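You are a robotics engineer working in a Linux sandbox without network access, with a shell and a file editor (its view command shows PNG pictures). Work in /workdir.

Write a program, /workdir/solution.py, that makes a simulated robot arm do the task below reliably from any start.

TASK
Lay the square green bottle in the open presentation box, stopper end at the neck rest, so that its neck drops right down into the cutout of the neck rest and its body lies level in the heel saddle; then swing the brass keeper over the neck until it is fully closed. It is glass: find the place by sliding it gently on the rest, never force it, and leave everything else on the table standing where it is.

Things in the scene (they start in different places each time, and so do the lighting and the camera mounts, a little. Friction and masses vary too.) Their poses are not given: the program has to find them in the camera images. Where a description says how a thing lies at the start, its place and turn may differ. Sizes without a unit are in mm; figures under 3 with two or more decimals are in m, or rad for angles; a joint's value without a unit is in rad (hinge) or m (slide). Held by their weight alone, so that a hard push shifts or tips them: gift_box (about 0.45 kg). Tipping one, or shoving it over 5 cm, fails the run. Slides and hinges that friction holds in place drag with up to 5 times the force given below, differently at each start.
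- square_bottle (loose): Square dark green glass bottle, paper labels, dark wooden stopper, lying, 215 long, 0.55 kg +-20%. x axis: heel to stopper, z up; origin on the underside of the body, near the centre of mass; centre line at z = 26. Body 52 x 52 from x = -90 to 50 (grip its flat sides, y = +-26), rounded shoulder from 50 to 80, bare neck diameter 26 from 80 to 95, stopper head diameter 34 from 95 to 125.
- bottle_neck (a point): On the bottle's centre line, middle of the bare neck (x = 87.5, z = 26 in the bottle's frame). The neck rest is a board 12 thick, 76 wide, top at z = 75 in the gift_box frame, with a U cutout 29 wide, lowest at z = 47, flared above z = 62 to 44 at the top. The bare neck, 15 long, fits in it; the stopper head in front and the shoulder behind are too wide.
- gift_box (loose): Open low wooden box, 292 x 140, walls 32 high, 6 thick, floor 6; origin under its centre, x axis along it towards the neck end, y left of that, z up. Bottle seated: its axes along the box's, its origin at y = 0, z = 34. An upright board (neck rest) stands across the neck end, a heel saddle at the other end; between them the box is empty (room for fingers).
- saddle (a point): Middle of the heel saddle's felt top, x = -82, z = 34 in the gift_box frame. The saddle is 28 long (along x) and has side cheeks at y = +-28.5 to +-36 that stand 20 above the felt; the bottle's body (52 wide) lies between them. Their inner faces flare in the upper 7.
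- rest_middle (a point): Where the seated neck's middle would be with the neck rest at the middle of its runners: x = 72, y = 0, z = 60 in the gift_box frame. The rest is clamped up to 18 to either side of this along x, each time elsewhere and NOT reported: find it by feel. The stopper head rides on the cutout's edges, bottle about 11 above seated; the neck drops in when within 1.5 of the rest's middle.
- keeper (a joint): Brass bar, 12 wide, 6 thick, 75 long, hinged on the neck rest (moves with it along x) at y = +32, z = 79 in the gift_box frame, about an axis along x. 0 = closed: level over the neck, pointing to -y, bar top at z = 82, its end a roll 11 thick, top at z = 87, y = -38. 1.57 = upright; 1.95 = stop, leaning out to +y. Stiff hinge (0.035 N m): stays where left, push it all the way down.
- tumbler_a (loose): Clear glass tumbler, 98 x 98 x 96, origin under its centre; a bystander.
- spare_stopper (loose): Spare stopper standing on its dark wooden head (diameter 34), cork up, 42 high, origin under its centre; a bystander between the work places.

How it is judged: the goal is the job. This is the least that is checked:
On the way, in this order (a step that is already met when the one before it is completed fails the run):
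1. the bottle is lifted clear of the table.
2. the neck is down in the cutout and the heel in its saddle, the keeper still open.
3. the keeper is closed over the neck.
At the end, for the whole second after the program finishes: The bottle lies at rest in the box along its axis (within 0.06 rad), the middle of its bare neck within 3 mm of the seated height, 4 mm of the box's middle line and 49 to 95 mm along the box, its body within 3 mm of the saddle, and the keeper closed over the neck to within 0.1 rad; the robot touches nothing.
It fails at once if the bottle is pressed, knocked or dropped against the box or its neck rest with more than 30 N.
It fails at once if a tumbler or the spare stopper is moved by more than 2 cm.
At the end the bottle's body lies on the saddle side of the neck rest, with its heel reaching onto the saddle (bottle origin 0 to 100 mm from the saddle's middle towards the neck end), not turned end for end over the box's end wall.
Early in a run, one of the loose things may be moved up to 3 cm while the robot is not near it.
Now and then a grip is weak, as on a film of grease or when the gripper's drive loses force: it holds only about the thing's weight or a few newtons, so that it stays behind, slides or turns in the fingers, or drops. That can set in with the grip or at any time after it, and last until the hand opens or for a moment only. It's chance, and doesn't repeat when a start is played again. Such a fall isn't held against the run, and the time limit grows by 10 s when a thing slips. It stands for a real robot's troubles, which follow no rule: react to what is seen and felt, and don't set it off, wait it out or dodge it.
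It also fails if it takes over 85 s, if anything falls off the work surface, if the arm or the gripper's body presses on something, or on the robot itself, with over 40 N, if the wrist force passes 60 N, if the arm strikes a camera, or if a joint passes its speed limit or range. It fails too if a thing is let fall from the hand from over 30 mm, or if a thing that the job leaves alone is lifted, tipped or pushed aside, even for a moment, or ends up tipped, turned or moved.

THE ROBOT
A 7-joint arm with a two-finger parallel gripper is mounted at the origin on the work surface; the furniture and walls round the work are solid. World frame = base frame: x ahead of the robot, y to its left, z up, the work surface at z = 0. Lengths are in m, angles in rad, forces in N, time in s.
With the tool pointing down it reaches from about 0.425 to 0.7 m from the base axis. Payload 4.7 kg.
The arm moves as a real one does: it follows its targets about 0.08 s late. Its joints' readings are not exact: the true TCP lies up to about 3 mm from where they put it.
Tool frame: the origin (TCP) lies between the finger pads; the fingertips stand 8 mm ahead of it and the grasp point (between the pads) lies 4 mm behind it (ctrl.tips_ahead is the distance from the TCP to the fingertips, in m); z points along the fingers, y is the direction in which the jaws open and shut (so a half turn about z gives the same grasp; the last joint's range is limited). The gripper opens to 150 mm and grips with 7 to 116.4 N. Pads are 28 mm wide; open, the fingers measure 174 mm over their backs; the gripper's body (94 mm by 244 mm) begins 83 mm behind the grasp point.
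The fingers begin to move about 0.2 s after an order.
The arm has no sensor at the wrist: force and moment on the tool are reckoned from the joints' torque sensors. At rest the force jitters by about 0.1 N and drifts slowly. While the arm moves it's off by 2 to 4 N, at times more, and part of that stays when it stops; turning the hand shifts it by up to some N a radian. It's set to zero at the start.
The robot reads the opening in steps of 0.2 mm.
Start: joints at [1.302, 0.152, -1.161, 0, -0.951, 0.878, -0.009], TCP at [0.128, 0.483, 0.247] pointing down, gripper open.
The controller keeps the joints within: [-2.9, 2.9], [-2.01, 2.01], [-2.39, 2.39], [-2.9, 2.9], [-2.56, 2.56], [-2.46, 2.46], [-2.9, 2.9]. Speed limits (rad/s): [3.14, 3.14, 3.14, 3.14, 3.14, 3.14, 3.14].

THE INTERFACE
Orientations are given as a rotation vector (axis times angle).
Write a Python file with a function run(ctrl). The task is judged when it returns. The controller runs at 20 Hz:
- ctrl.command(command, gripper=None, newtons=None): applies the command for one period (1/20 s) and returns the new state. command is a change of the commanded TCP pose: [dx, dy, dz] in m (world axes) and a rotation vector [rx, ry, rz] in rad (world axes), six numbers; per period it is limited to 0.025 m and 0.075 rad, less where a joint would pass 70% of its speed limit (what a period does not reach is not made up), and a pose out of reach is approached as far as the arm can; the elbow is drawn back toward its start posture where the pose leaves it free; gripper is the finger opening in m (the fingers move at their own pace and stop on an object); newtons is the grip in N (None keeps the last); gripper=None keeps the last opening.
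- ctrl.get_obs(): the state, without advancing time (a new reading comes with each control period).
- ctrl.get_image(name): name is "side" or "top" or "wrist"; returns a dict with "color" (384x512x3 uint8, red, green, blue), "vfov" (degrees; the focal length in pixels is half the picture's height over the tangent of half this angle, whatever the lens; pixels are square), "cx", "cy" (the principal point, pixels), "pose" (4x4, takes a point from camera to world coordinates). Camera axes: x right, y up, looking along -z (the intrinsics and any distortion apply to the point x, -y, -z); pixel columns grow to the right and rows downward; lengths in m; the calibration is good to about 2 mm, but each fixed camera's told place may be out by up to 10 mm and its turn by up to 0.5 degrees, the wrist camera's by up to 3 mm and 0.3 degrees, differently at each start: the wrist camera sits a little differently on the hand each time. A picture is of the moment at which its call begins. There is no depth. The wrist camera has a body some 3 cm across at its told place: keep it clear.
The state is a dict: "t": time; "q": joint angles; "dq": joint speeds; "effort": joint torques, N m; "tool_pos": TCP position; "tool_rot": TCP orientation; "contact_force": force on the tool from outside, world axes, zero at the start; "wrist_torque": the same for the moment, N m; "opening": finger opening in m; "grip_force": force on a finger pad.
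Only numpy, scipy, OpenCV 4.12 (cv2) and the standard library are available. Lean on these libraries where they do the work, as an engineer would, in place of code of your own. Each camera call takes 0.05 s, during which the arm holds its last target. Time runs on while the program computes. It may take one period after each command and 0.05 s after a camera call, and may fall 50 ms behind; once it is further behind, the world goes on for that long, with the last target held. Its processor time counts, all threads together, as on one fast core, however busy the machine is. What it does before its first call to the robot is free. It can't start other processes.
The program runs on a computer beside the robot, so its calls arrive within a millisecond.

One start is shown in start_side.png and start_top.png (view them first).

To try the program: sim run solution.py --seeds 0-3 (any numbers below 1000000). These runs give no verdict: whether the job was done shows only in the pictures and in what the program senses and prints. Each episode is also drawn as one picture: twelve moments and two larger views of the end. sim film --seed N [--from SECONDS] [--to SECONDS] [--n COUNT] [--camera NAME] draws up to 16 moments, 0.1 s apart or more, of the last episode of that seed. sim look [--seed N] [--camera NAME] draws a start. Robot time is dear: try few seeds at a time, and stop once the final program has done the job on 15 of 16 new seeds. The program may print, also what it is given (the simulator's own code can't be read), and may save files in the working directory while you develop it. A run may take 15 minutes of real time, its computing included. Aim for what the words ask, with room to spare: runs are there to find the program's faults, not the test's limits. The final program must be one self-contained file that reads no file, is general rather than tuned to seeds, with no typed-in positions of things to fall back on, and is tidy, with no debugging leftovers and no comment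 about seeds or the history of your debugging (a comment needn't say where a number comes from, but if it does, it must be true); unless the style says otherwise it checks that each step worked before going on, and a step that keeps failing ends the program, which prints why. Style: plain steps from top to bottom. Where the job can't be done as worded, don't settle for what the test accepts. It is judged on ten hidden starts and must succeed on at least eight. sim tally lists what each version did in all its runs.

View /workdir/start_side.png

View /workdir/start_top.png

```bash
cd /workdir; ls -la; sim --help; nproc; python3 -c "import cv2,scipy,numpy;print(cv2.__version__,scipy.__version__,numpy.__version__)"; python3 -c "import matplotlib"
```

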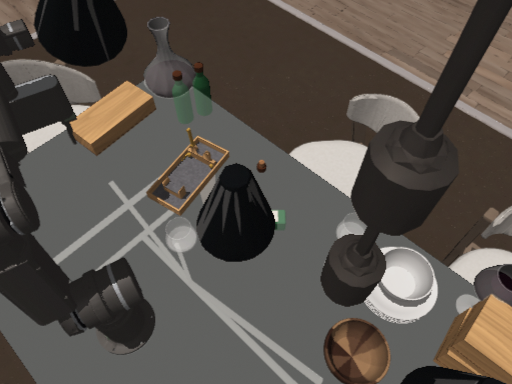

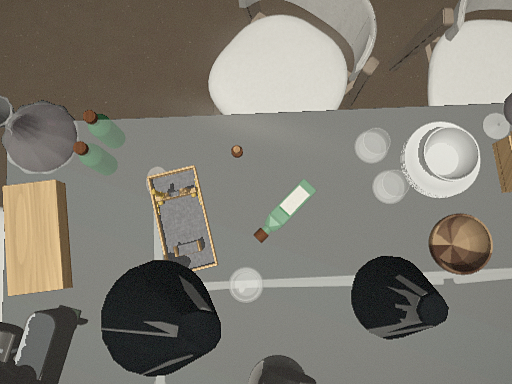

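```text
total 568
drwxr-xr-x  3 agent agent   4096 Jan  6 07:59 .
drwxr-xr-x 23 root  root    4096 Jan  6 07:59 ..
drwxr-xr-x  2 agent agent   4096 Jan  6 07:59 pics
-rw-r--r--  1 agent agent 243122 Jan  1  1970 start_side.png
-rw-r--r--  1 agent agent 320253 Jan  1  1970 start_top.png
usage: sim [-h] {run,look,film,tally} ...

positional arguments:
  {run,look,film,tally}

options:
  -h, --help            show this help message and exit
4
4.12.0 1.16.1 2.3.5
Traceback (most recent call last):
  File "<string>", line 1, in <module>
    import matplotlib
ModuleNotFoundError: No module named 'matplotlib'
```

```bash
cd /workdir; sim run --help; sim look --help; sim film --help; sim tally; ls pics; for s in 1 2 3 4 5 6; do sim look --seed $s --camera top; done; ls pics
```

```text
usage: sim run [-h] [--seeds SEEDS] [--film] program

positional arguments:
  program

options:
  -h, --help     show this help message and exit
  --seeds SEEDS
  --film
usage: sim look [-h] [--seed SEED] [--camera CAMERA]

options:
  -h, --help       show this help message and exit
  --seed SEED
  --camera CAMERA
usage: sim film [-h] [--seed SEED] [--from START] [--to STOP] [--n N]
                [--camera CAMERA]

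options:
  -h, --help       show this help message and exit
  --seed SEED
  --from START
  --to STOP
  --n N
  --camera CAMERA
no runs yet
picture: /workdir/pics/look_1.png
picture: /workdir/pics/look_2.png
picture: /workdir/pics/look_3.png
picture: /workdir/pics/look_4.png
picture: /workdir/pics/look_5.png
picture: /workdir/pics/look_6.png
look_1.png
look_2.png
look_3.png
look_4.png
look_5.png
look_6.png
```

```bash
cd /workdir; python3 -c "
import cv2,numpy as np
im=[cv2.imread(f'pics/look_{i}.png') for i in range(1,7)]
print(im[0].shape)
cv2.imwrite('m.png',np.vstack([np.hstack(im[:3]),np.hstack(im[3:])]))"
```

View /workdir/m.png

```text
(384, 512, 3)
```

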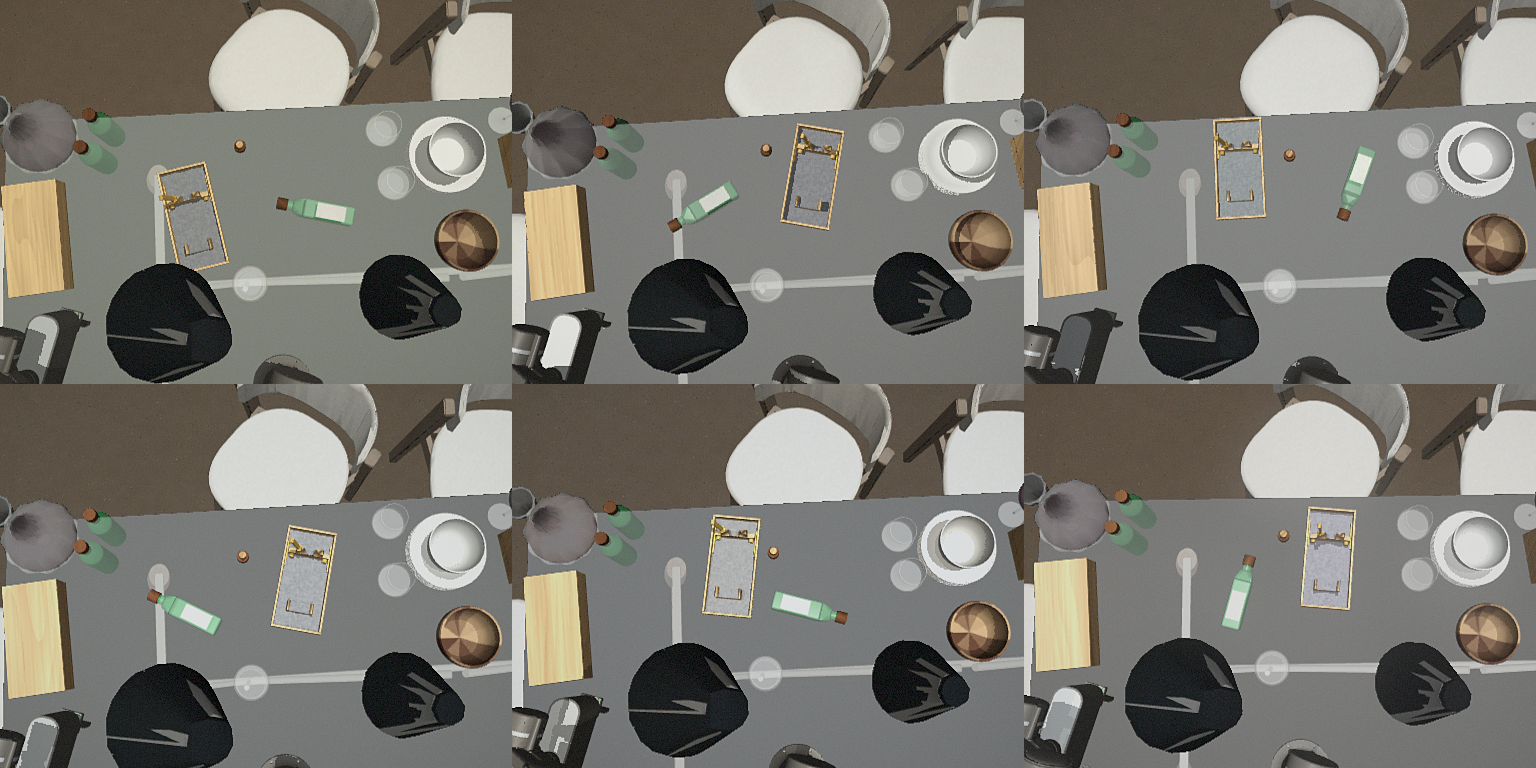

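```bash
cd /workdir; mkdir -p d; cat > p0.py <<'E'
import numpy as np, pickle, cv2
def run(ctrl):
    np.set_printoptions(precision=4,suppress=True)
    print(ctrl.get_obs(), ctrl.tips_ahead, [a for a in dir(ctrl) if a[0]!='_'])
    D={}
    for n in ['top','side','wrist']:
        D[n]=ctrl.get_image(n); print(n,{k:v for k,v in D[n].items() if k!='color'})
    pickle.dump(D,open('d/p0.pkl','wb'))
    cv2.imwrite('d/w.png',D['wrist']['color'][...,::-1])
E
sim run p0.py --seeds 1; sim look --seed 1 --camera side
```

```text
seed 1: ran (1.45 s)
  peaks (forces smoothed over 0.04 s; joint_speed as a share of its limit): {'wrist_N': 0.09, 'joint_speed': 0.0}
  printed:
    {'t': 0.0, 'q': array([ 1.301 ,  0.1584, -1.1609,  0.0044, -0.9562,  0.8807, -0.0093]), 'dq': array([-0.0034, -0.0002,  0.0056,  0.003 ,  0.0018,  0.0034,  0.0014]), 'effort': array([ -0.0206, -28.673 ,  34.6653,  -0.8817,   2.8471,  -0.0197,
             0.0226]), 'tool_pos': array([0.1261, 0.4806, 0.2426]), 'tool_rot': array([ 1.9069, -2.4787,  0.0084]), 'contact_force': array([0., 0., 0.]), 'wrist_torque': array([ 0.0043, -0.0097,  0.0029]), 'grip_force': 0.0, 'opening': 0.149974} 0.008 ['MotionError', 'command', 'get_image', 'get_obs', 'tips_ahead']
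    top {'vfov': 43.3473190774354, 'cx': 260.6061451993949, 'cy': 190.24846378167243, 'pose': array([[-0.019 ,  0.9907, -0.1349,  0.3411],
           [-0.9998, -0.0186,  0.004 ,  0.0676],
           [ 0.0014,  0.135 ,  0.9908,  1.3676],
           [ 0.    ,  0.    ,  0.    ,  1.    ]])}
    side {'vfov': 51.034509393880434, 'cx': 251.870539110467, 'cy': 183.32720059953223, 'pose': array([[ 0.6961,  0.6115, -0.3761,  0.0335],
           [-0.7179,  0.5886, -0.3717, -0.4607],
           [-0.0059,  0.5288,  0.8488,  1.188 ],
           [ 0.    ,  0.    ,  0.    ,  1.    ]])}
    wrist {'vfov': 67.49337121333818, 'cx': 255.73799317535125, 'cy': 188.19943195345303, 'pose': array([[ 0.9666,  0.2455,  0.0739,  0.1496],
           [-0.2563,  0.9303,  0.2622,  0.5629],
           [-0.0043, -0.2724,  0.9622,  0.4359],
           [ 0.    ,  0.    ,  0.    ,  1.    ]])}
1 run
picture: /workdir/pics/look_7.png
```

View /workdir/d/w.png

View /workdir/pics/look_7.png

```bash
cd /workdir; ls pics; python3 -c "
import pickle,numpy as np
from scipy.spatial.transform import Rotation as R
np.set_printoptions(precision=4,suppress=True)
D=pickle.load(open('d/p0.pkl','rb'))
T=np.eye(4);T[:3,:3]=R.from_rotvec([ 1.9069, -2.4787,  0.0084]).as_matrix();T[:3,3]=[0.1261, 0.4806, 0.2426]
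print(T);print(np.linalg.inv(T)@D['wrist']['pose'])
"
```

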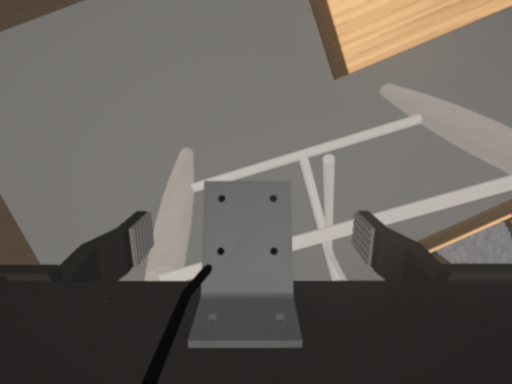

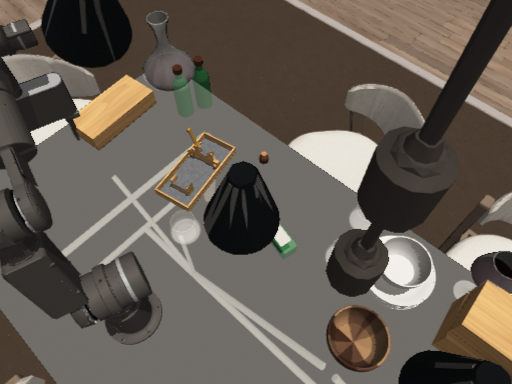

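```text
look_1.png
look_2.png
look_3.png
look_4.png
look_5.png
look_6.png
look_7.png
[[-0.2563 -0.9666 -0.008   0.1261]
 [-0.9665  0.2564 -0.0129  0.4806]
 [ 0.0146  0.0044 -0.9999  0.2426]
 [ 0.      0.      0.      1.    ]]
[[-0.0001 -0.9661 -0.2583 -0.0827]
 [-1.      0.0001  0.0001 -0.0008]
 [-0.0001  0.2583 -0.9661 -0.1945]
 [ 0.      0.      0.      1.    ]]
```

```bash
cd /workdir; cat > u.py <<'E'
import pickle,numpy as np,cv2
np.set_printoptions(precision=4,suppress=True,linewidth=160)
def ray(c,u,v):
    f=192/np.tan(np.radians(c['vfov']/2))
    d=c['pose'][:3,:3]@np.array([(u-c['cx'])/f,-(v-c['cy'])/f,-1]);return c['pose'][:3,3],d/np.linalg.norm(d)
def tri(*rs):
    A=sum(np.eye(3)-np.outer(d,d) for o,d in rs);b=sum((np.eye(3)-np.outer(d,d))@o for o,d in rs)
    p=np.linalg.solve(A,b);return p,[np.linalg.norm(np.cross(p-o,d)) for o,d in rs]
def onz(c,u,v,z):
    o,d=ray(c,u,v);return o+d*(z-o[2])/d[2]
E
python3 -c "
from u import *
D=pickle.load(open('d/p0.pkl','rb'));t,s=D['top'],D['side']
print('lamp top',tri(ray(t,445,310),ray(s,243,175)),'rim',tri(ray(t,402,297),ray(s,241,212)))
print('lamp1 top',tri(ray(t,210,335),ray(s,83,-20)),'rim',tri(ray(t,165,322),ray(s,88,25)))
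print('stopper',tri(ray(t,240,146),ray(s,264,157)))
print('tumbler',tri(ray(t,250,284),ray(s,185,226)))
for p in [(105,140),(100,165),(70,240),(380,130),(395,183),(465,240),(300,108),(195,215),(315,212)]: print(p,onz(t,*p,0))
cv2.imwrite('m.png',cv2.resize(t['color'][100:320,120:420,::-1],None,fx=4,fy=4,interpolation=cv2.INTER_CUBIC))
"
```

View /workdir/m.png

```text
lamp top (array([ 0.265 , -0.2023,  0.6542]), [np.float64(0.007443379160417915), np.float64(0.007443379160417882)]) rim (array([ 0.271 , -0.1856,  0.4992]), [np.float64(0.007398311698618493), np.float64(0.007398311698618481)])
lamp1 top (array([0.2638, 0.1195, 0.844 ]), [np.float64(0.004389498540477582), np.float64(0.004389498540477638)]) rim (array([0.2665, 0.187 , 0.7308]), [np.float64(0.007725120354037425), np.float64(0.007725120354037453)])
stopper (array([ 0.6672,  0.1144, -0.0078]), [np.float64(0.009228738862743864), np.float64(0.009228738862744012)])
tumbler (array([0.2747, 0.0909, 0.0357]), [np.float64(0.00956474919542998), np.float64(0.009564749195429977)])
(105, 140) [0.6826 0.5099 0.    ]
(100, 165) [0.6092 0.5225 0.    ]
(70, 240) [0.396  0.6014 0.    ]
(380, 130) [ 0.6975 -0.2883  0.    ]
(395, 183) [ 0.541  -0.3232  0.    ]
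(465, 240) [ 0.3749 -0.5114  0.    ]
(300, 108) [ 0.7679 -0.0578  0.    ]
(195, 215) [0.4599 0.2495 0.    ]
(315, 212) [ 0.462  -0.0912  0.    ]
```

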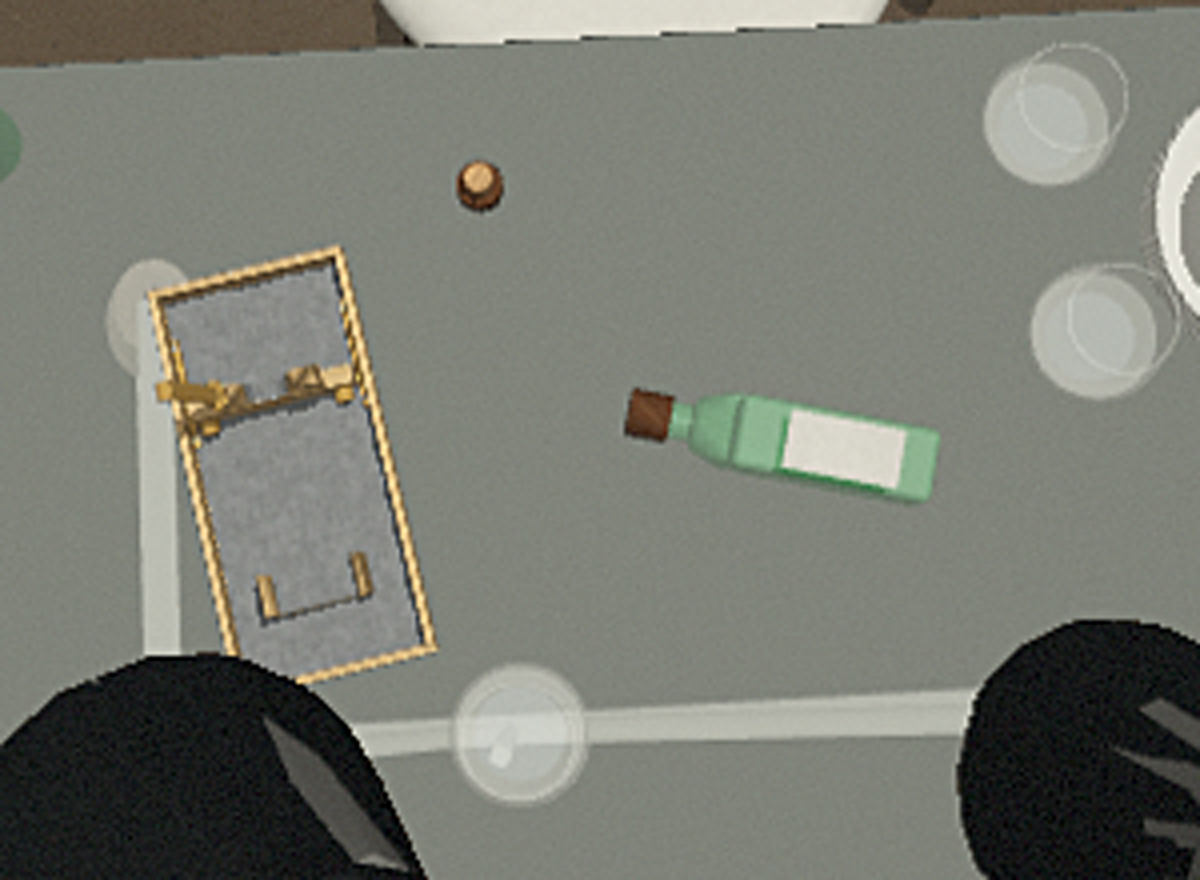

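```bash
cd /workdir; python3 -c "
from u import *
D=pickle.load(open('d/p0.pkl','rb'));t=D['top']
f=lambda u,v,z:onz(t,120+u/4-.4,100+v/4-.4,z)
for p in [(150,293),(342,247),(436,650)]: print(f(*p,.032))
print(f(628,412,.026),f(936,466,.04))
"
cat > mv.py <<'E'
import numpy as np, pickle, cv2
from scipy.spatial.transform import Rotation as R
def down(yaw): return R.from_euler('z',yaw+np.pi)*R.from_euler('x',np.pi)
LOG=[]
def step(ctrl,c,**k):
    o=ctrl.command(c,**k);LOG.append(o);return o
def move(ctrl,p,yaw,v=0.3):
    for it in range(2):
        o=ctrl.get_obs();d=np.array(p)-o['tool_pos'];r=(down(yaw)*R.from_rotvec(o['tool_rot']).inv()).as_rotvec()
        n=int(max(np.linalg.norm(d)/v*20*1.5,np.linalg.norm(r)/0.07*1.5,2))+1
        s=np.linspace(0,1,n+1);s=3*s**2-2*s**3
        for ds in np.diff(s): step(ctrl,np.r_[d,r]*ds)
        for i in range(5): o=step(ctrl,np.zeros(6))
        print('err',(np.array(p)-o['tool_pos'])*1000,o['contact_force'],o['q'])
E
```

```text
[0.5776 0.3513 0.032 ]
[0.6079 0.2167 0.032 ]
[0.3263 0.1535 0.032 ]
[0.4881 0.0182 0.026 ] [ 0.4452 -0.1925  0.04  ]
```

```bash
cd /workdir; cat > p1.py <<'E'
exec(open('/workdir/mv.py').read())
def run(ctrl):
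    np.set_printoptions(precision=3,suppress=True,linewidth=150)
    D=[]
    def snap():
        c=ctrl.get_image('wrist');c['obs']=ctrl.get_obs();D.append(c)
    yb=np.radians(12.65);yo=np.radians(78.5)
    move(ctrl,[.452,.2524,.24],yb);snap()
    move(ctrl,[.452,.2524,.13],yb);snap()
    move(ctrl,[.452,.2524,.2],yb)
    move(ctrl,[.463,-.104,.2],yo);snap()
    move(ctrl,[.463-.01,-.104-.05,.14],yo);snap()
    move(ctrl,[.463,-.104,.09],yo);snap()
    move(ctrl,[.463,-.104,.03],yo);snap()
    move(ctrl,[.463,-.104,.16],yo)
    step(ctrl,np.zeros(6),gripper=0)
    move(ctrl,[.48,-.25,.16],0);snap()
    for i in range(10):step(ctrl,np.zeros(6))
    snap()
    pickle.dump((D,LOG),open('d/p1.pkl','wb'))
    im=[d['color'][...,::-1] for d in D]
    cv2.imwrite('m.png',np.vstack([np.hstack(im[:3]),np.hstack(im[3:6]),np.hstack(im[6:]+im[-1:])]))
E
sim run p1.py --seeds 1
```

View /workdir/m.png

```text
seed 1: stopped at 13.21 s: the arm or the gripper's body pressed on something with over 40 N (arm forearm on chandelier_1_c21) (13.21 s)
  peaks (forces smoothed over 0.04 s; joint_speed as a share of its limit): {'wrist_N': 7.27, 'joint_speed': 0.51}
  printed:
    err [-2.398 -1.362 -3.888] [-3.283  0.699 -0.796] [ 0.508  0.195 -1.122 -0.009 -0.928  0.884  0.288]
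    err [-1.377 -1.892 -1.36 ] [-3.466  1.088 -0.257] [ 0.504  0.2   -1.122 -0.002 -0.928  0.886  0.28 ]
    err [0.656 0.341 0.651] [-1.511  1.837 -0.735] [ 0.499  0.215 -1.363  0.001 -0.877  0.689  0.279]
    err [0.993 0.519 1.458] [-2.886  1.912 -0.331] [ 0.499  0.215 -1.365  0.001 -0.876  0.69   0.279]
    err [1.066 0.214 2.192] [-3.097  0.086  0.03 ] [ 0.5    0.196 -1.226  0.001 -0.913  0.81   0.28 ]
    err [-1.003 -0.4   -2.528] [-3.33  -0.401 -0.543] [ 0.502  0.194 -1.217 -0.002 -0.914  0.812  0.28 ]
    err [ 0.694  0.491 -1.491] [0.426 0.871 0.467] [-0.23   0.076 -1.342 -0.002 -0.957  0.766 -1.604]
    err [-0.633 -0.359  0.884] [-1.202  0.933  1.305] [-0.232  0.082 -1.342  0.003 -0.954  0.766 -1.599]
    err [-2.891 -2.659 -0.985] [0.33  0.447 0.288] [-0.333  0.104 -1.455  0.003 -0.914  0.665 -1.702]
    err [2.463 4.733 1.671] [0.486 2.512 0.264] [-0.347  0.104 -1.461 -0.002 -0.914  0.665 -1.711]
    err [-0.104 -3.663 -1.061] [-0.3    2.338  0.261] [-0.221  0.118 -1.559 -0.002 -0.879  0.586 -1.606]
    err [0.809 4.979 0.496] [1.05  2.064 0.774] [-0.242  0.122 -1.559  0.001 -0.877  0.585 -1.597]
    err [-1.983 -3.057  0.686] [ 0.695  1.24  -1.124] [-0.224  0.175 -1.648  0.001 -0.822  0.493 -1.6  ]
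    err [ 0.618 -2.641  0.672] [ 1.163  1.34  -0.988] [-0.227  0.175 -1.648  0.001 -0.822  0.5   -1.601]
    err [ 1.898  1.021 -0.609] [ 0.946  0.006 -1.225] [-0.233  0.082 -1.433 -0.001 -0.926  0.704 -1.601]
    err [ 0.515  1.358 -1.829] [ 0.854 -0.27  -0.611] [-0.233  0.082 -1.43  -0.001 -0.926  0.703 -1.601]
seed 1 drawn, picture: /workdir/pics/film_2_1.png
1 run
```

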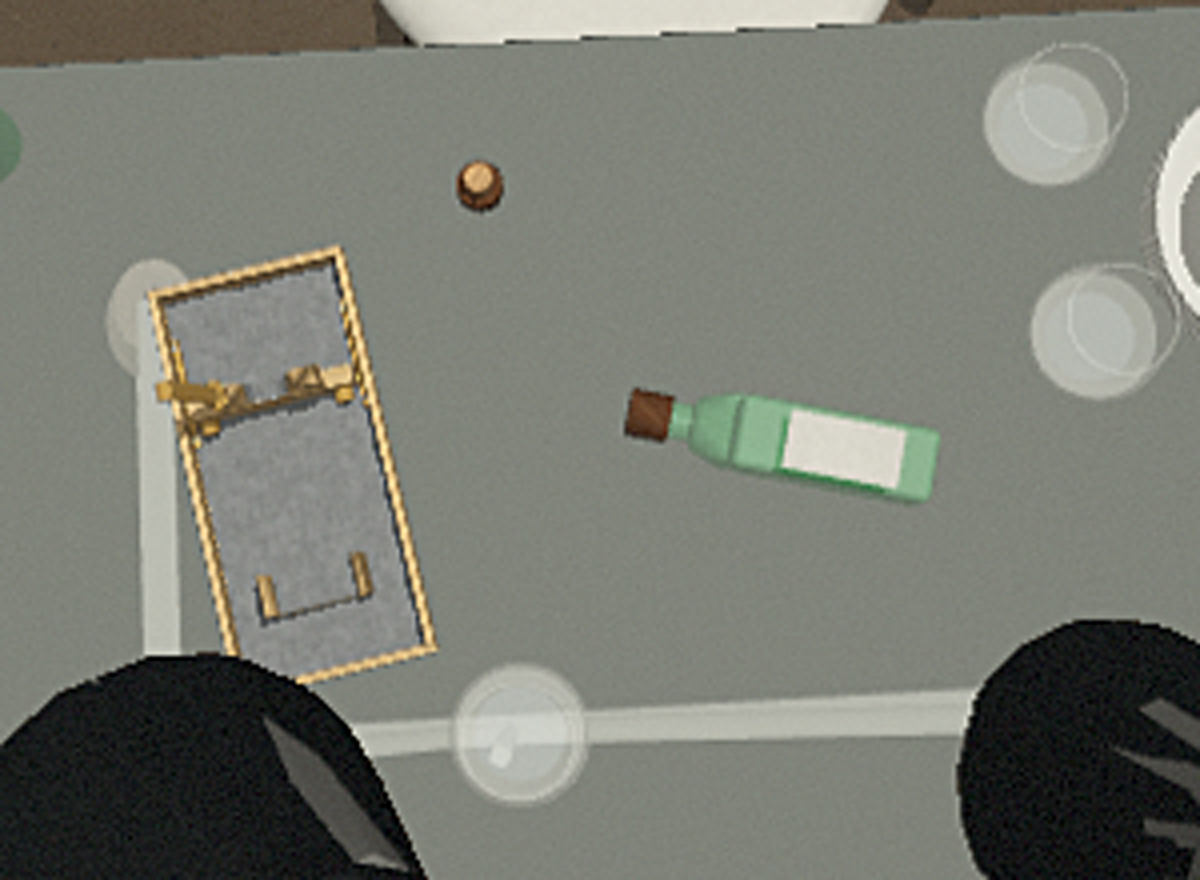

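View /workdir/pics/film_2_1.png

```bash
cd /workdir; sim film --seed 1 --from 12.6 --to 13.2 --n 4 --camera top;  sim film --seed 1 --from 0 --to 13 --n 16 --camera wrist; sim film --seed 1 --camera xx
```

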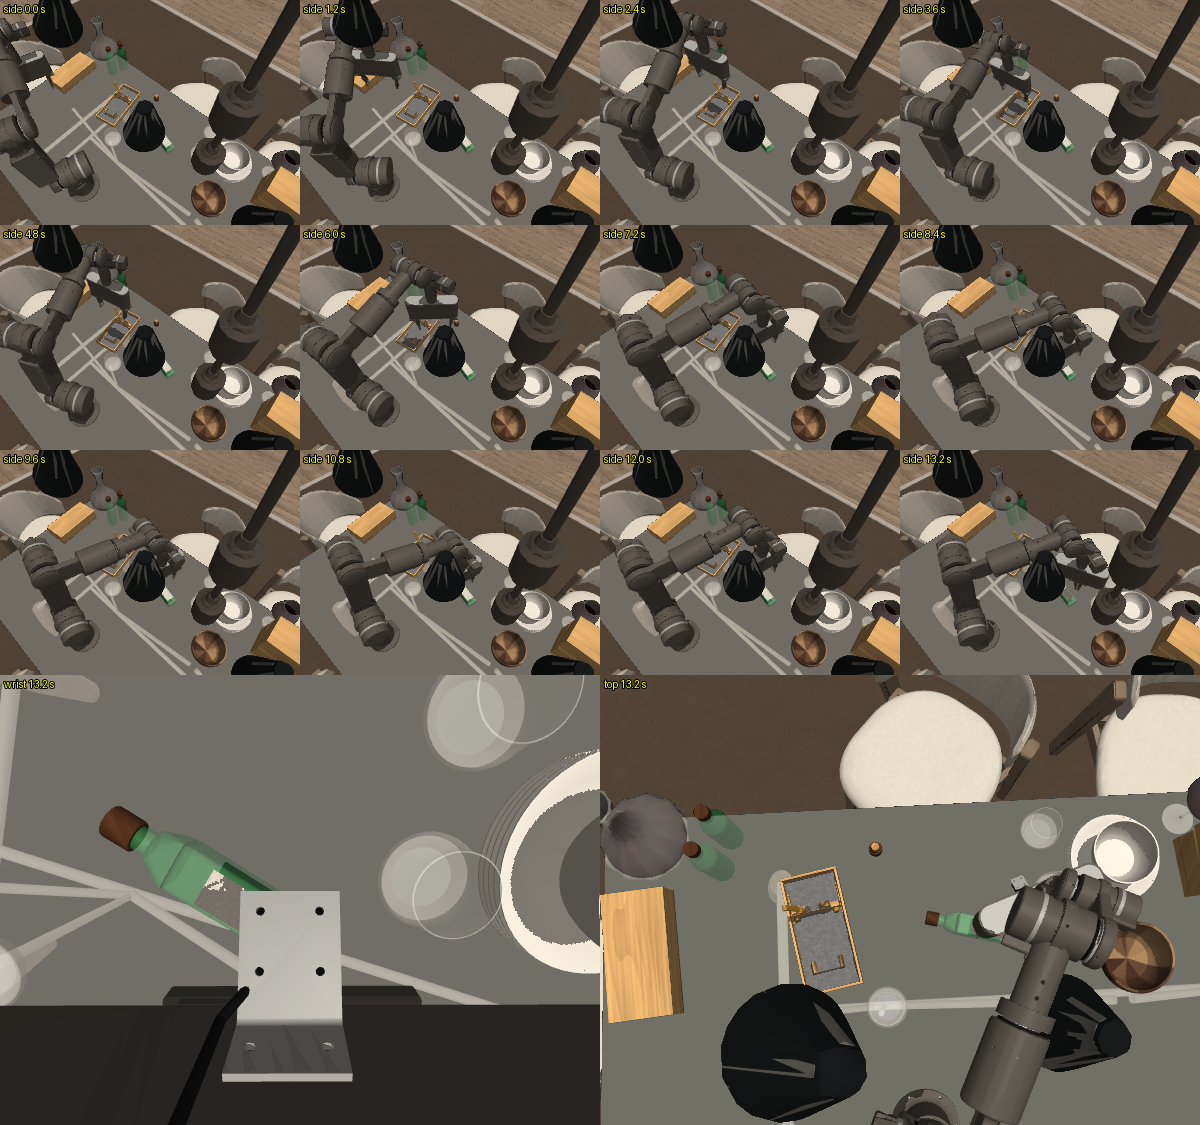

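```text
picture: /workdir/pics/part_0_1.png
picture: /workdir/pics/part_1_1.png
refused: cameras: side, top, wrist
```

View /workdir/pics/part_0_1.png

View /workdir/pics/part_1_1.png

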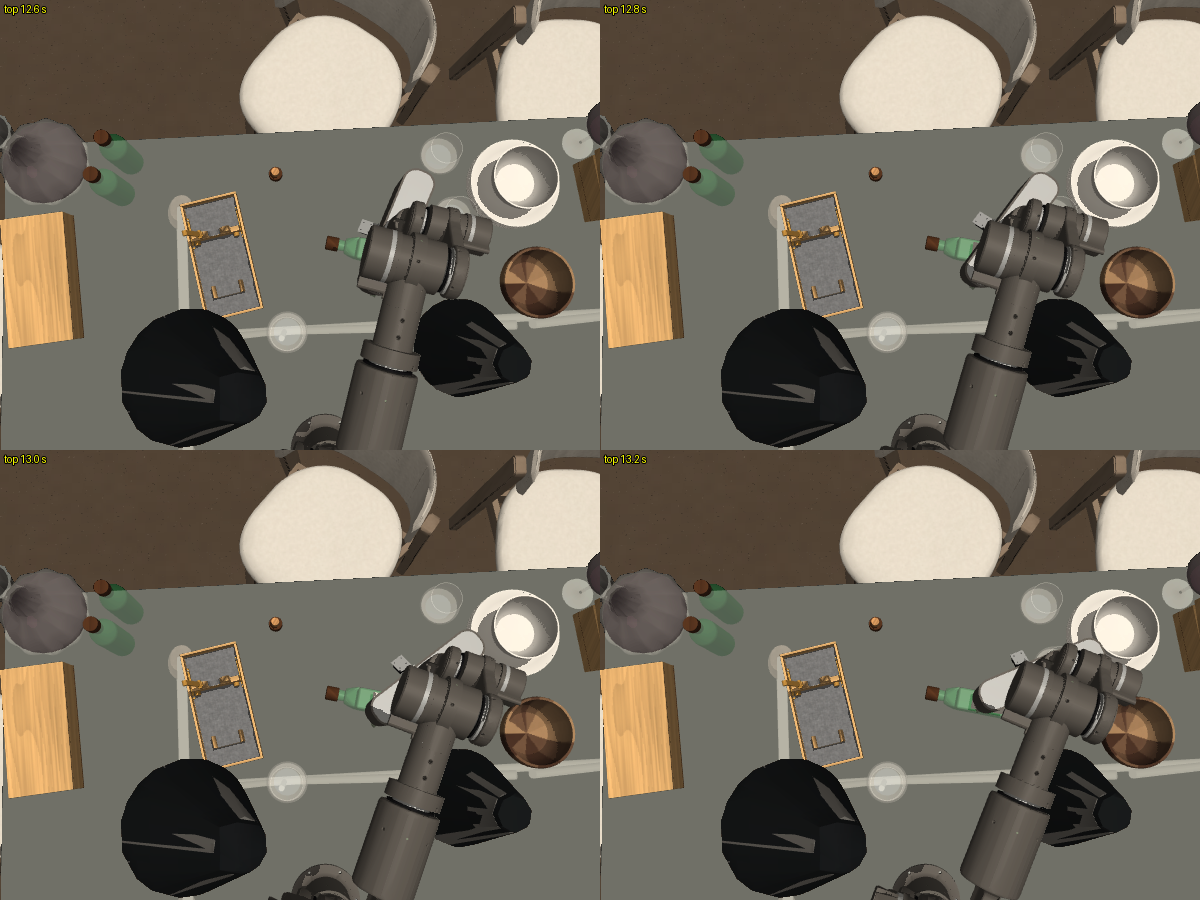

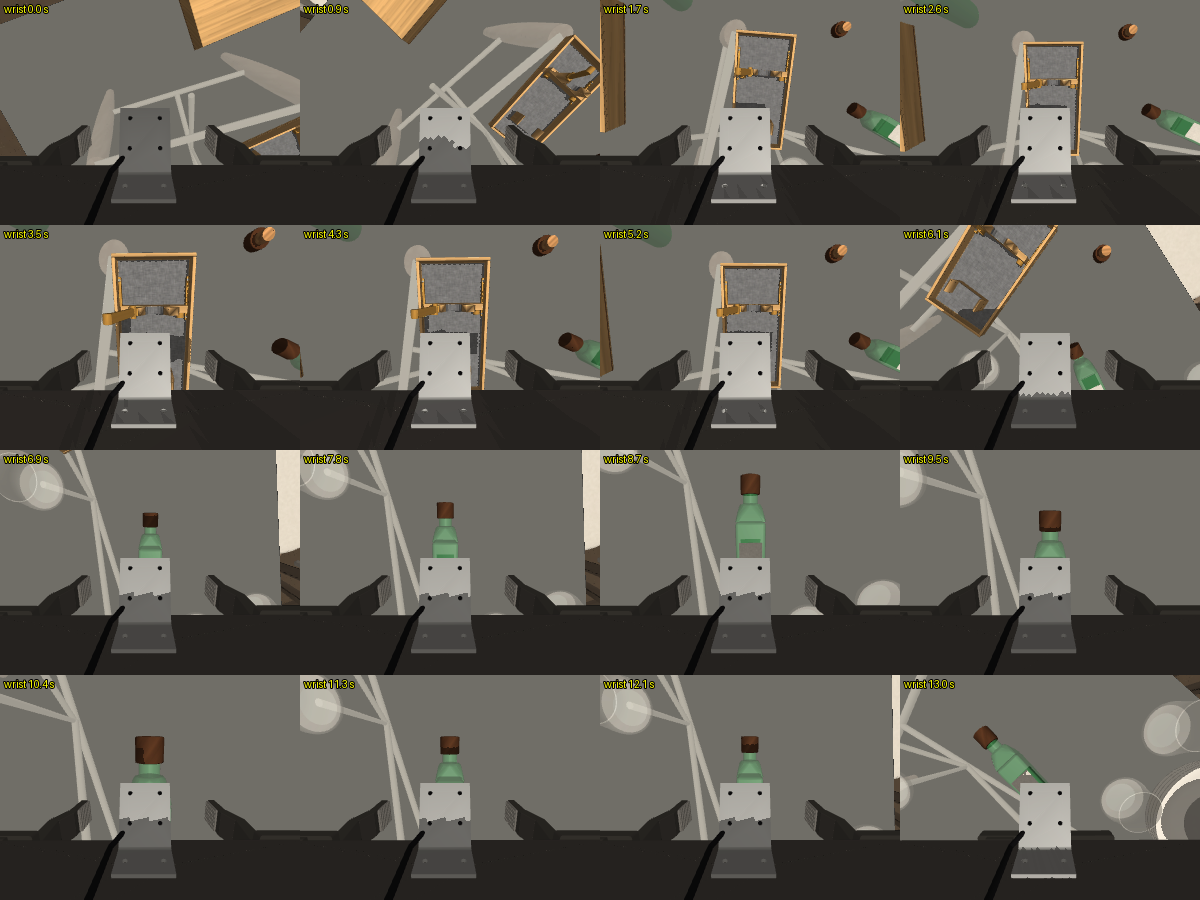

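```bash
cd /workdir; mkdir -p d/top; for s in $(seq 0 39); do f=$(sim look --seed $s --camera top | awk '{print $2}'); mv $f d/top/$s.png; done; python3 -c "
import cv2,numpy as np
im=[cv2.imread(f'd/top/{i}.png')[90:320,120:420] for i in range(40)]
for i,m in enumerate(im): im[i]=cv2.putText(m.copy(),str(i),(3,15),0,.5,(0,255,255))
cv2.imwrite('m.png',np.vstack([np.hstack(im[i:i+6]) for i in range(0,36,6)]))"
```

View /workdir/m.png

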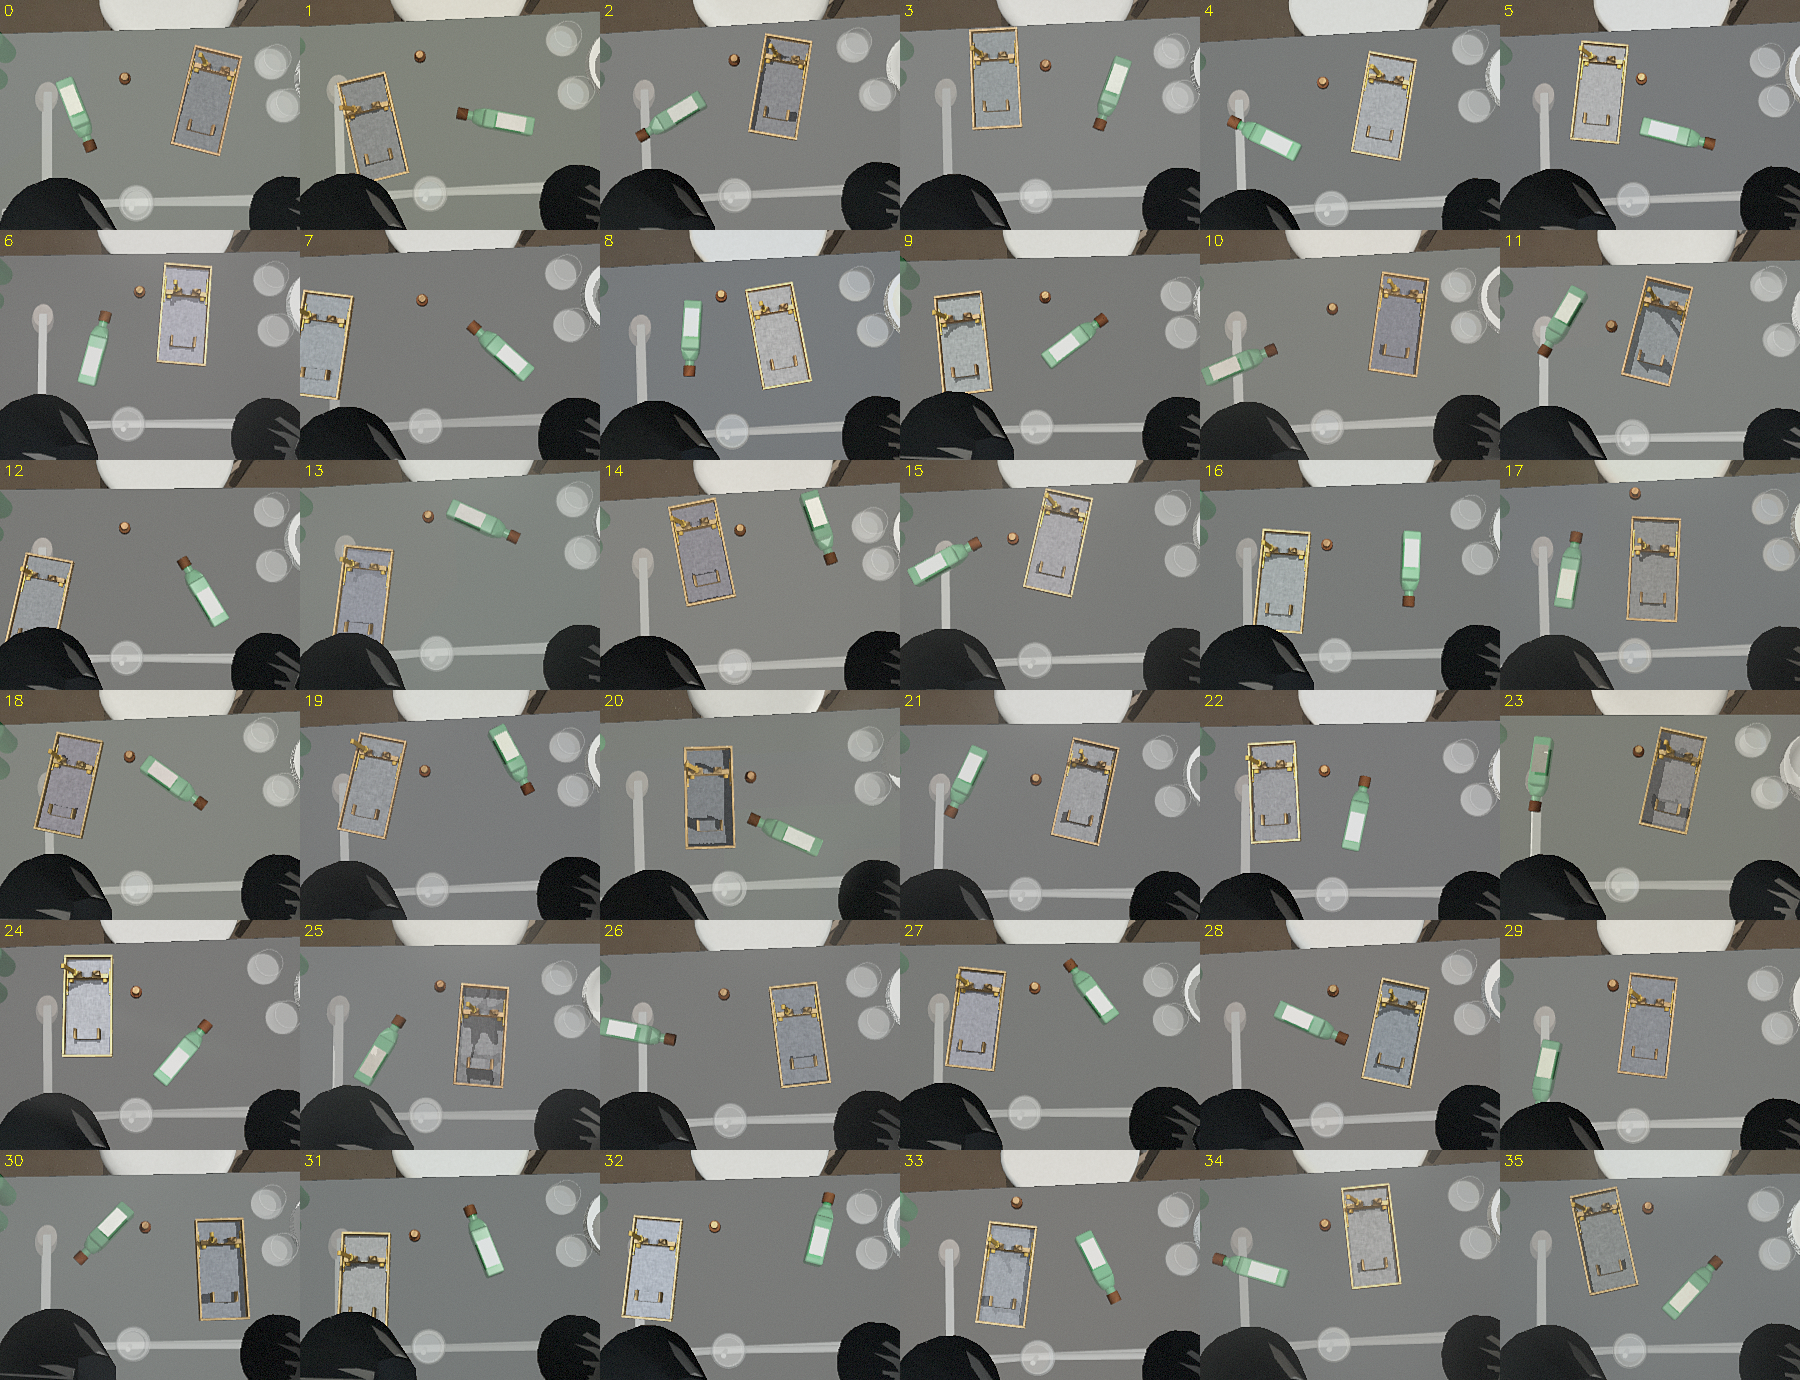

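```bash
cd /workdir; cat > vis.py <<'E'
import numpy as np, cv2
from scipy.spatial.transform import Rotation as Rot
from scipy.optimize import least_squares
cv2.setNumThreads(1)

def pose(xyz=(0, 0, 0), yaw=0.0, pitch=0.0, roll=0.0):
    T = np.eye(4)
    T[:3, :3] = Rot.from_euler("ZYX", [yaw, pitch, roll]).as_matrix()
    T[:3, 3] = xyz
    return T

def apply(T, points):
    return np.asarray(points) @ T[:3, :3].T + T[:3, 3]

class View:
    def __init__(self, shot, wrist):
        self.T = shot["pose"]
        self.inv = np.linalg.inv(self.T)
        rgb = shot["color"].astype(np.float32)
        self.f = rgb.shape[0] / 2 / np.tan(np.radians(shot["vfov"]) / 2)
        self.c = np.array([shot["cx"], shot["cy"]])
        r, g, b = cv2.split(rgb)
        total = r + g + b + 30
        self.rgb = rgb
        self.wood = (r - b) / total
        self.green = (g - np.maximum(r, b)) / total
        self.brown = (r - g) / total
        self.free = np.ones(r.shape, np.float32)
        if wrist:
            self.free[258:] = 0
            self.free[172:, 190:318] = 0
    def project(self, points):
        p = apply(self.inv, points)
        return self.c + self.f * np.stack([p[..., 0], -p[..., 1]], -1) / -p[..., 2:]
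    def sample(self, image, uv):
        return cv2.remap(image, uv.astype(np.float32), None, cv2.INTER_LINEAR)

CELL = 0.004
def rect(x, y, x0, x1, half):
    return (x >= x0) & (x <= x1) & (abs(y) <= half)

def search(view, z, layers, centre, span, yaws):
    n = 42
    m = int(span / CELL) + n
    axis = np.arange(-m, m + 1) * CELL
    gx, gy = np.meshgrid(centre[0] + axis, centre[1] + axis)
    uv = view.project(np.dstack([gx, gy, np.full_like(gx, z)]))
    maps = [view.sample(im * view.free, uv) for im, _ in layers]
    tx, ty = np.meshgrid(*[np.arange(-n, n + 1) * CELL] * 2)
    best = (-np.inf,)
    for yaw in yaws:
        x, y = np.cos(yaw) * tx + np.sin(yaw) * ty, np.cos(yaw) * ty - np.sin(yaw) * tx
        score = sum(cv2.matchTemplate(m_, t(x, y).astype(np.float32), cv2.TM_CCORR) for m_, (_, t) in zip(maps, layers))
        _, top, _, (i, j) = cv2.minMaxLoc(score)
        if top > best[0]:
            best = (top, gx[j + n, i + n], gy[j + n, i + n], yaw)
    return best

def contrast(inside, around):
    around = around & ~inside
    return inside / inside.sum() - around / around.sum()

def box_template(x, y):
    rim = rect(x, y, -.148, .148, .072) & ~rect(x, y, -.138, .138, .062)
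    rest = rect(x, y, .054, .096, .05)
    return contrast(rim, rect(x, y, -.160, .160, .084) & ~rect(x,y,-.125,.125,.05)) + 0.5*contrast(rest, rect(x, y, -.096, -.054, .02)|rect(x,y,-.05,.03,.05))

def glass_template(x, y):
    glass = rect(x, y, -.09, -.07, .026) | rect(x, y, .02, .06, .026) | rect(x, y, .06, .09, .014)
    return contrast(glass, rect(x, y, -.11, .125, .045) & ~rect(x, y, -.09, .08, .028))
def head_template(x, y):
    return 0.5*contrast(rect(x, y, .095, .125, .017), rect(x, y, .08, .14, .032))

def spot_box(v, centre=(.55,.1), span=.33):
    return search(v, .032, [(np.clip((v.wood-.03)/.12,0,1), box_template)], centre, span, np.arange(-np.pi,np.pi,.07))
def spot_bottle(v, centre=(.55,.1), span=.33):
    return search(v, .035, [(np.clip((v.green-.02)/.04,0,1), glass_template),(np.clip((v.brown-.06)/.08,0,1), head_template)], centre, span, np.arange(-np.pi,np.pi,.105))
E
cat > t1.py <<'E'
from u import *; from vis import *; import time
t=pickle.load(open('d/p0.pkl','rb'))['top']
for s in range(40):
    t['color']=cv2.imread(f'd/top/{s}.png')[...,::-1]; v=View(t,False)
    t0=time.process_time();a=spot_box(v);t1=time.process_time();b=spot_bottle(v);t2=time.process_time()
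    print(s,np.array(a),np.array(b),'az %.2f %.2f r %.2f %.2f'%(np.arctan2(a[2],a[1]),np.arctan2(b[2],b[1]),np.hypot(*a[1:3]),np.hypot(*b[1:3])),round(t1-t0,2),round(t2-t1,2))
E
python3 t1.py
```

```text
0 [ 0.7702  0.522  -0.12   -0.2716] [ 1.2514  0.502   0.248  -2.7216] az -0.23 0.46 r 0.54 0.56 0.06 0.08
1 [0.7486 0.45   0.252  0.2184] [ 1.3329  0.462  -0.104   1.3734] az 0.51 -0.22 r 0.52 0.47 0.06 0.06
2 [ 0.6477  0.562  -0.048  -0.2016] [1.1567 0.486  0.244  2.1084] az -0.09 0.47 r 0.56 0.54 0.05 0.1
3 [0.5642 0.586  0.188  0.0084] [ 1.1503  0.554  -0.14    2.7384] az 0.31 -0.25 r 0.62 0.57 0.08 0.08
4 [ 0.6721  0.506  -0.056  -0.2016] [1.2877 0.418  0.264  1.0584] az -0.11 0.56 r 0.51 0.49 0.07 0.06
5 [ 0.4633  0.554   0.176  -0.1316] [ 1.1593  0.43   -0.02   -1.8816] az 0.31 -0.05 r 0.58 0.43 0.05 0.07
6 [ 0.3608  0.566  -0.06   -0.1316] [ 0.9415  0.462   0.192  -0.3066] az -0.11 0.39 r 0.57 0.50 0.09 0.09
7 [ 0.8592  0.49    0.396  -0.1316] [ 1.2907  0.458  -0.112   0.8484] az 0.68 -0.24 r 0.63 0.47 0.08 0.08
8 [ 0.5561  0.506  -0.04    0.1484] [1.2757 0.522  0.2    3.0534] az -0.08 0.37 r 0.51 0.56 0.05 0.06
9 [0.6326 0.486  0.28   0.0784] [ 1.2476  0.486  -0.02   -0.9366] az 0.52 -0.04 r 0.56 0.49 0.06 0.07
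10 [ 0.5493  0.542  -0.1    -0.2016] [ 1.1166  0.43    0.356  -1.1466] az -0.18 0.69 r 0.55 0.56 0.06 0.06
11 [ 0.7835  0.522   0.016  -0.2716] [1.2695 0.566  0.276  2.6334] az 0.03 0.45 r 0.52 0.63 0.06 0.07
12 [ 0.5173  0.398   0.344  -0.2016] [ 1.1609  0.422  -0.112   0.5334] az 0.71 -0.26 r 0.53 0.44 0.05 0.06
13 [ 0.6106  0.422   0.28   -0.1316] [ 1.0777  0.634  -0.044  -1.9866] az 0.59 -0.07 r 0.51 0.64 0.05 0.07
14 [0.7108 0.55   0.172  0.2184] [ 1.2552  0.63   -0.156  -2.8266] az 0.30 -0.24 r 0.58 0.65 0.06 0.06
15 [ 0.4625  0.574   0.012  -0.2716] [ 1.1945  0.522   0.344  -1.0416] az 0.02 0.58 r 0.57 0.63 0.05 0.06
16 [ 0.5089  0.466   0.228  -0.0616] [ 1.3406  0.514  -0.132   3.0534] az 0.46 -0.25 r 0.52 0.53 0.06 0.07
17 [ 0.7511  0.498   0.028  -0.0616] [ 1.1941  0.486   0.264  -0.2016] az 0.06 0.50 r 0.50 0.55 0.06 0.07
18 [ 0.6146  0.538   0.264  -0.2016] [ 1.2639  0.55   -0.016  -2.1966] az 0.46 -0.03 r 0.60 0.55 0.05 0.06
19 [ 0.5632  0.546   0.252  -0.2016] [ 1.243   0.622  -0.132  -2.7216] az 0.43 -0.21 r 0.60 0.64 0.05 0.06
20 [0.6708 0.506  0.152  0.0084] [ 1.2351  0.398  -0.072   1.1634] az 0.29 -0.18 r 0.53 0.40 0.05 0.07
21 [ 0.5033  0.518  -0.06   -0.2716] [1.0658 0.566  0.268  2.7384] az -0.12 0.44 r 0.52 0.63 0.06 0.06
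22 [0.4765 0.518  0.248  0.0784] [ 1.2149  0.442   0.02   -0.2016] az 0.45 0.05 r 0.57 0.44 0.05 0.06
23 [ 0.6023  0.546  -0.028  -0.2716] [1.2789 0.594  0.348  3.0534] az -0.05 0.53 r 0.55 0.69 0.05 0.06
24 [0.554  0.566  0.208  0.0084] [ 1.2443  0.422  -0.044  -0.7266] az 0.35 -0.10 r 0.60 0.42 0.05 0.06
25 [ 0.5366  0.474  -0.048  -0.1316] [ 1.101   0.434   0.236  -0.5166] az -0.10 0.50 r 0.48 0.49 0.05 0.06
26 [ 0.6203  0.478  -0.1     0.0784] [ 1.1314  0.498   0.368  -1.7766] az -0.21 0.64 r 0.49 0.62 0.05 0.06
27 [ 0.5978  0.534   0.24   -0.1316] [ 1.2435  0.594  -0.088   0.6384] az 0.42 -0.15 r 0.59 0.60 0.05 0.05
28 [ 0.6567  0.486  -0.088  -0.2016] [ 1.2208  0.522   0.16   -1.9866] az -0.18 0.30 r 0.49 0.55 0.05 0.06
29 [ 0.6547  0.506   0.044  -0.1316] [0.8202 0.65   0.428  0.9534] az 0.09 0.58 r 0.51 0.78 0.05 0.06
30 [ 0.6762  0.462  -0.16    0.0084] [1.1429 0.586  0.156  2.4234] az -0.33 0.26 r 0.49 0.61 0.05 0.06
31 [ 0.5995  0.43    0.276  -0.0616] [ 1.0494  0.534  -0.06    0.3234] az 0.57 -0.11 r 0.51 0.54 0.05 0.06
32 [ 0.5617  0.478   0.308  -0.1316] [ 1.2207  0.566  -0.16   -0.3066] az 0.57 -0.28 r 0.57 0.59 0.05 0.06
33 [ 0.5569  0.458   0.16   -0.1316] [ 1.2843  0.49   -0.092  -2.7216] az 0.34 -0.19 r 0.49 0.50 0.05 0.06
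34 [ 0.5182  0.566  -0.02    0.0784] [1.1529 0.474  0.3    1.2684] az -0.04 0.56 r 0.57 0.56 0.05 0.06
35 [0.5412 0.554  0.168  0.2184] [ 1.0532  0.41   -0.072  -0.7266] az 0.29 -0.17 r 0.58 0.42 0.05 0.06
36 [ 0.5802  0.526  -0.136  -0.0616] [1.2489 0.39   0.224  0.7434] az -0.25 0.52 r 0.54 0.45 0.05 0.06
37 [0.5457 0.506  0.216  0.0784] [ 1.3016  0.394  -0.1    -0.5166] az 0.40 -0.25 r 0.55 0.41 0.05 0.06
38 [ 0.6031  0.51   -0.056   0.0784] [1.2011 0.454  0.292  0.2184] az -0.11 0.57 r 0.51 0.54 0.05 0.06
39 [ 0.5575  0.462   0.196  -0.0616] [ 1.2859  0.606  -0.18    1.8984] az 0.40 -0.29 r 0.50 0.63 0.05 0.06
```

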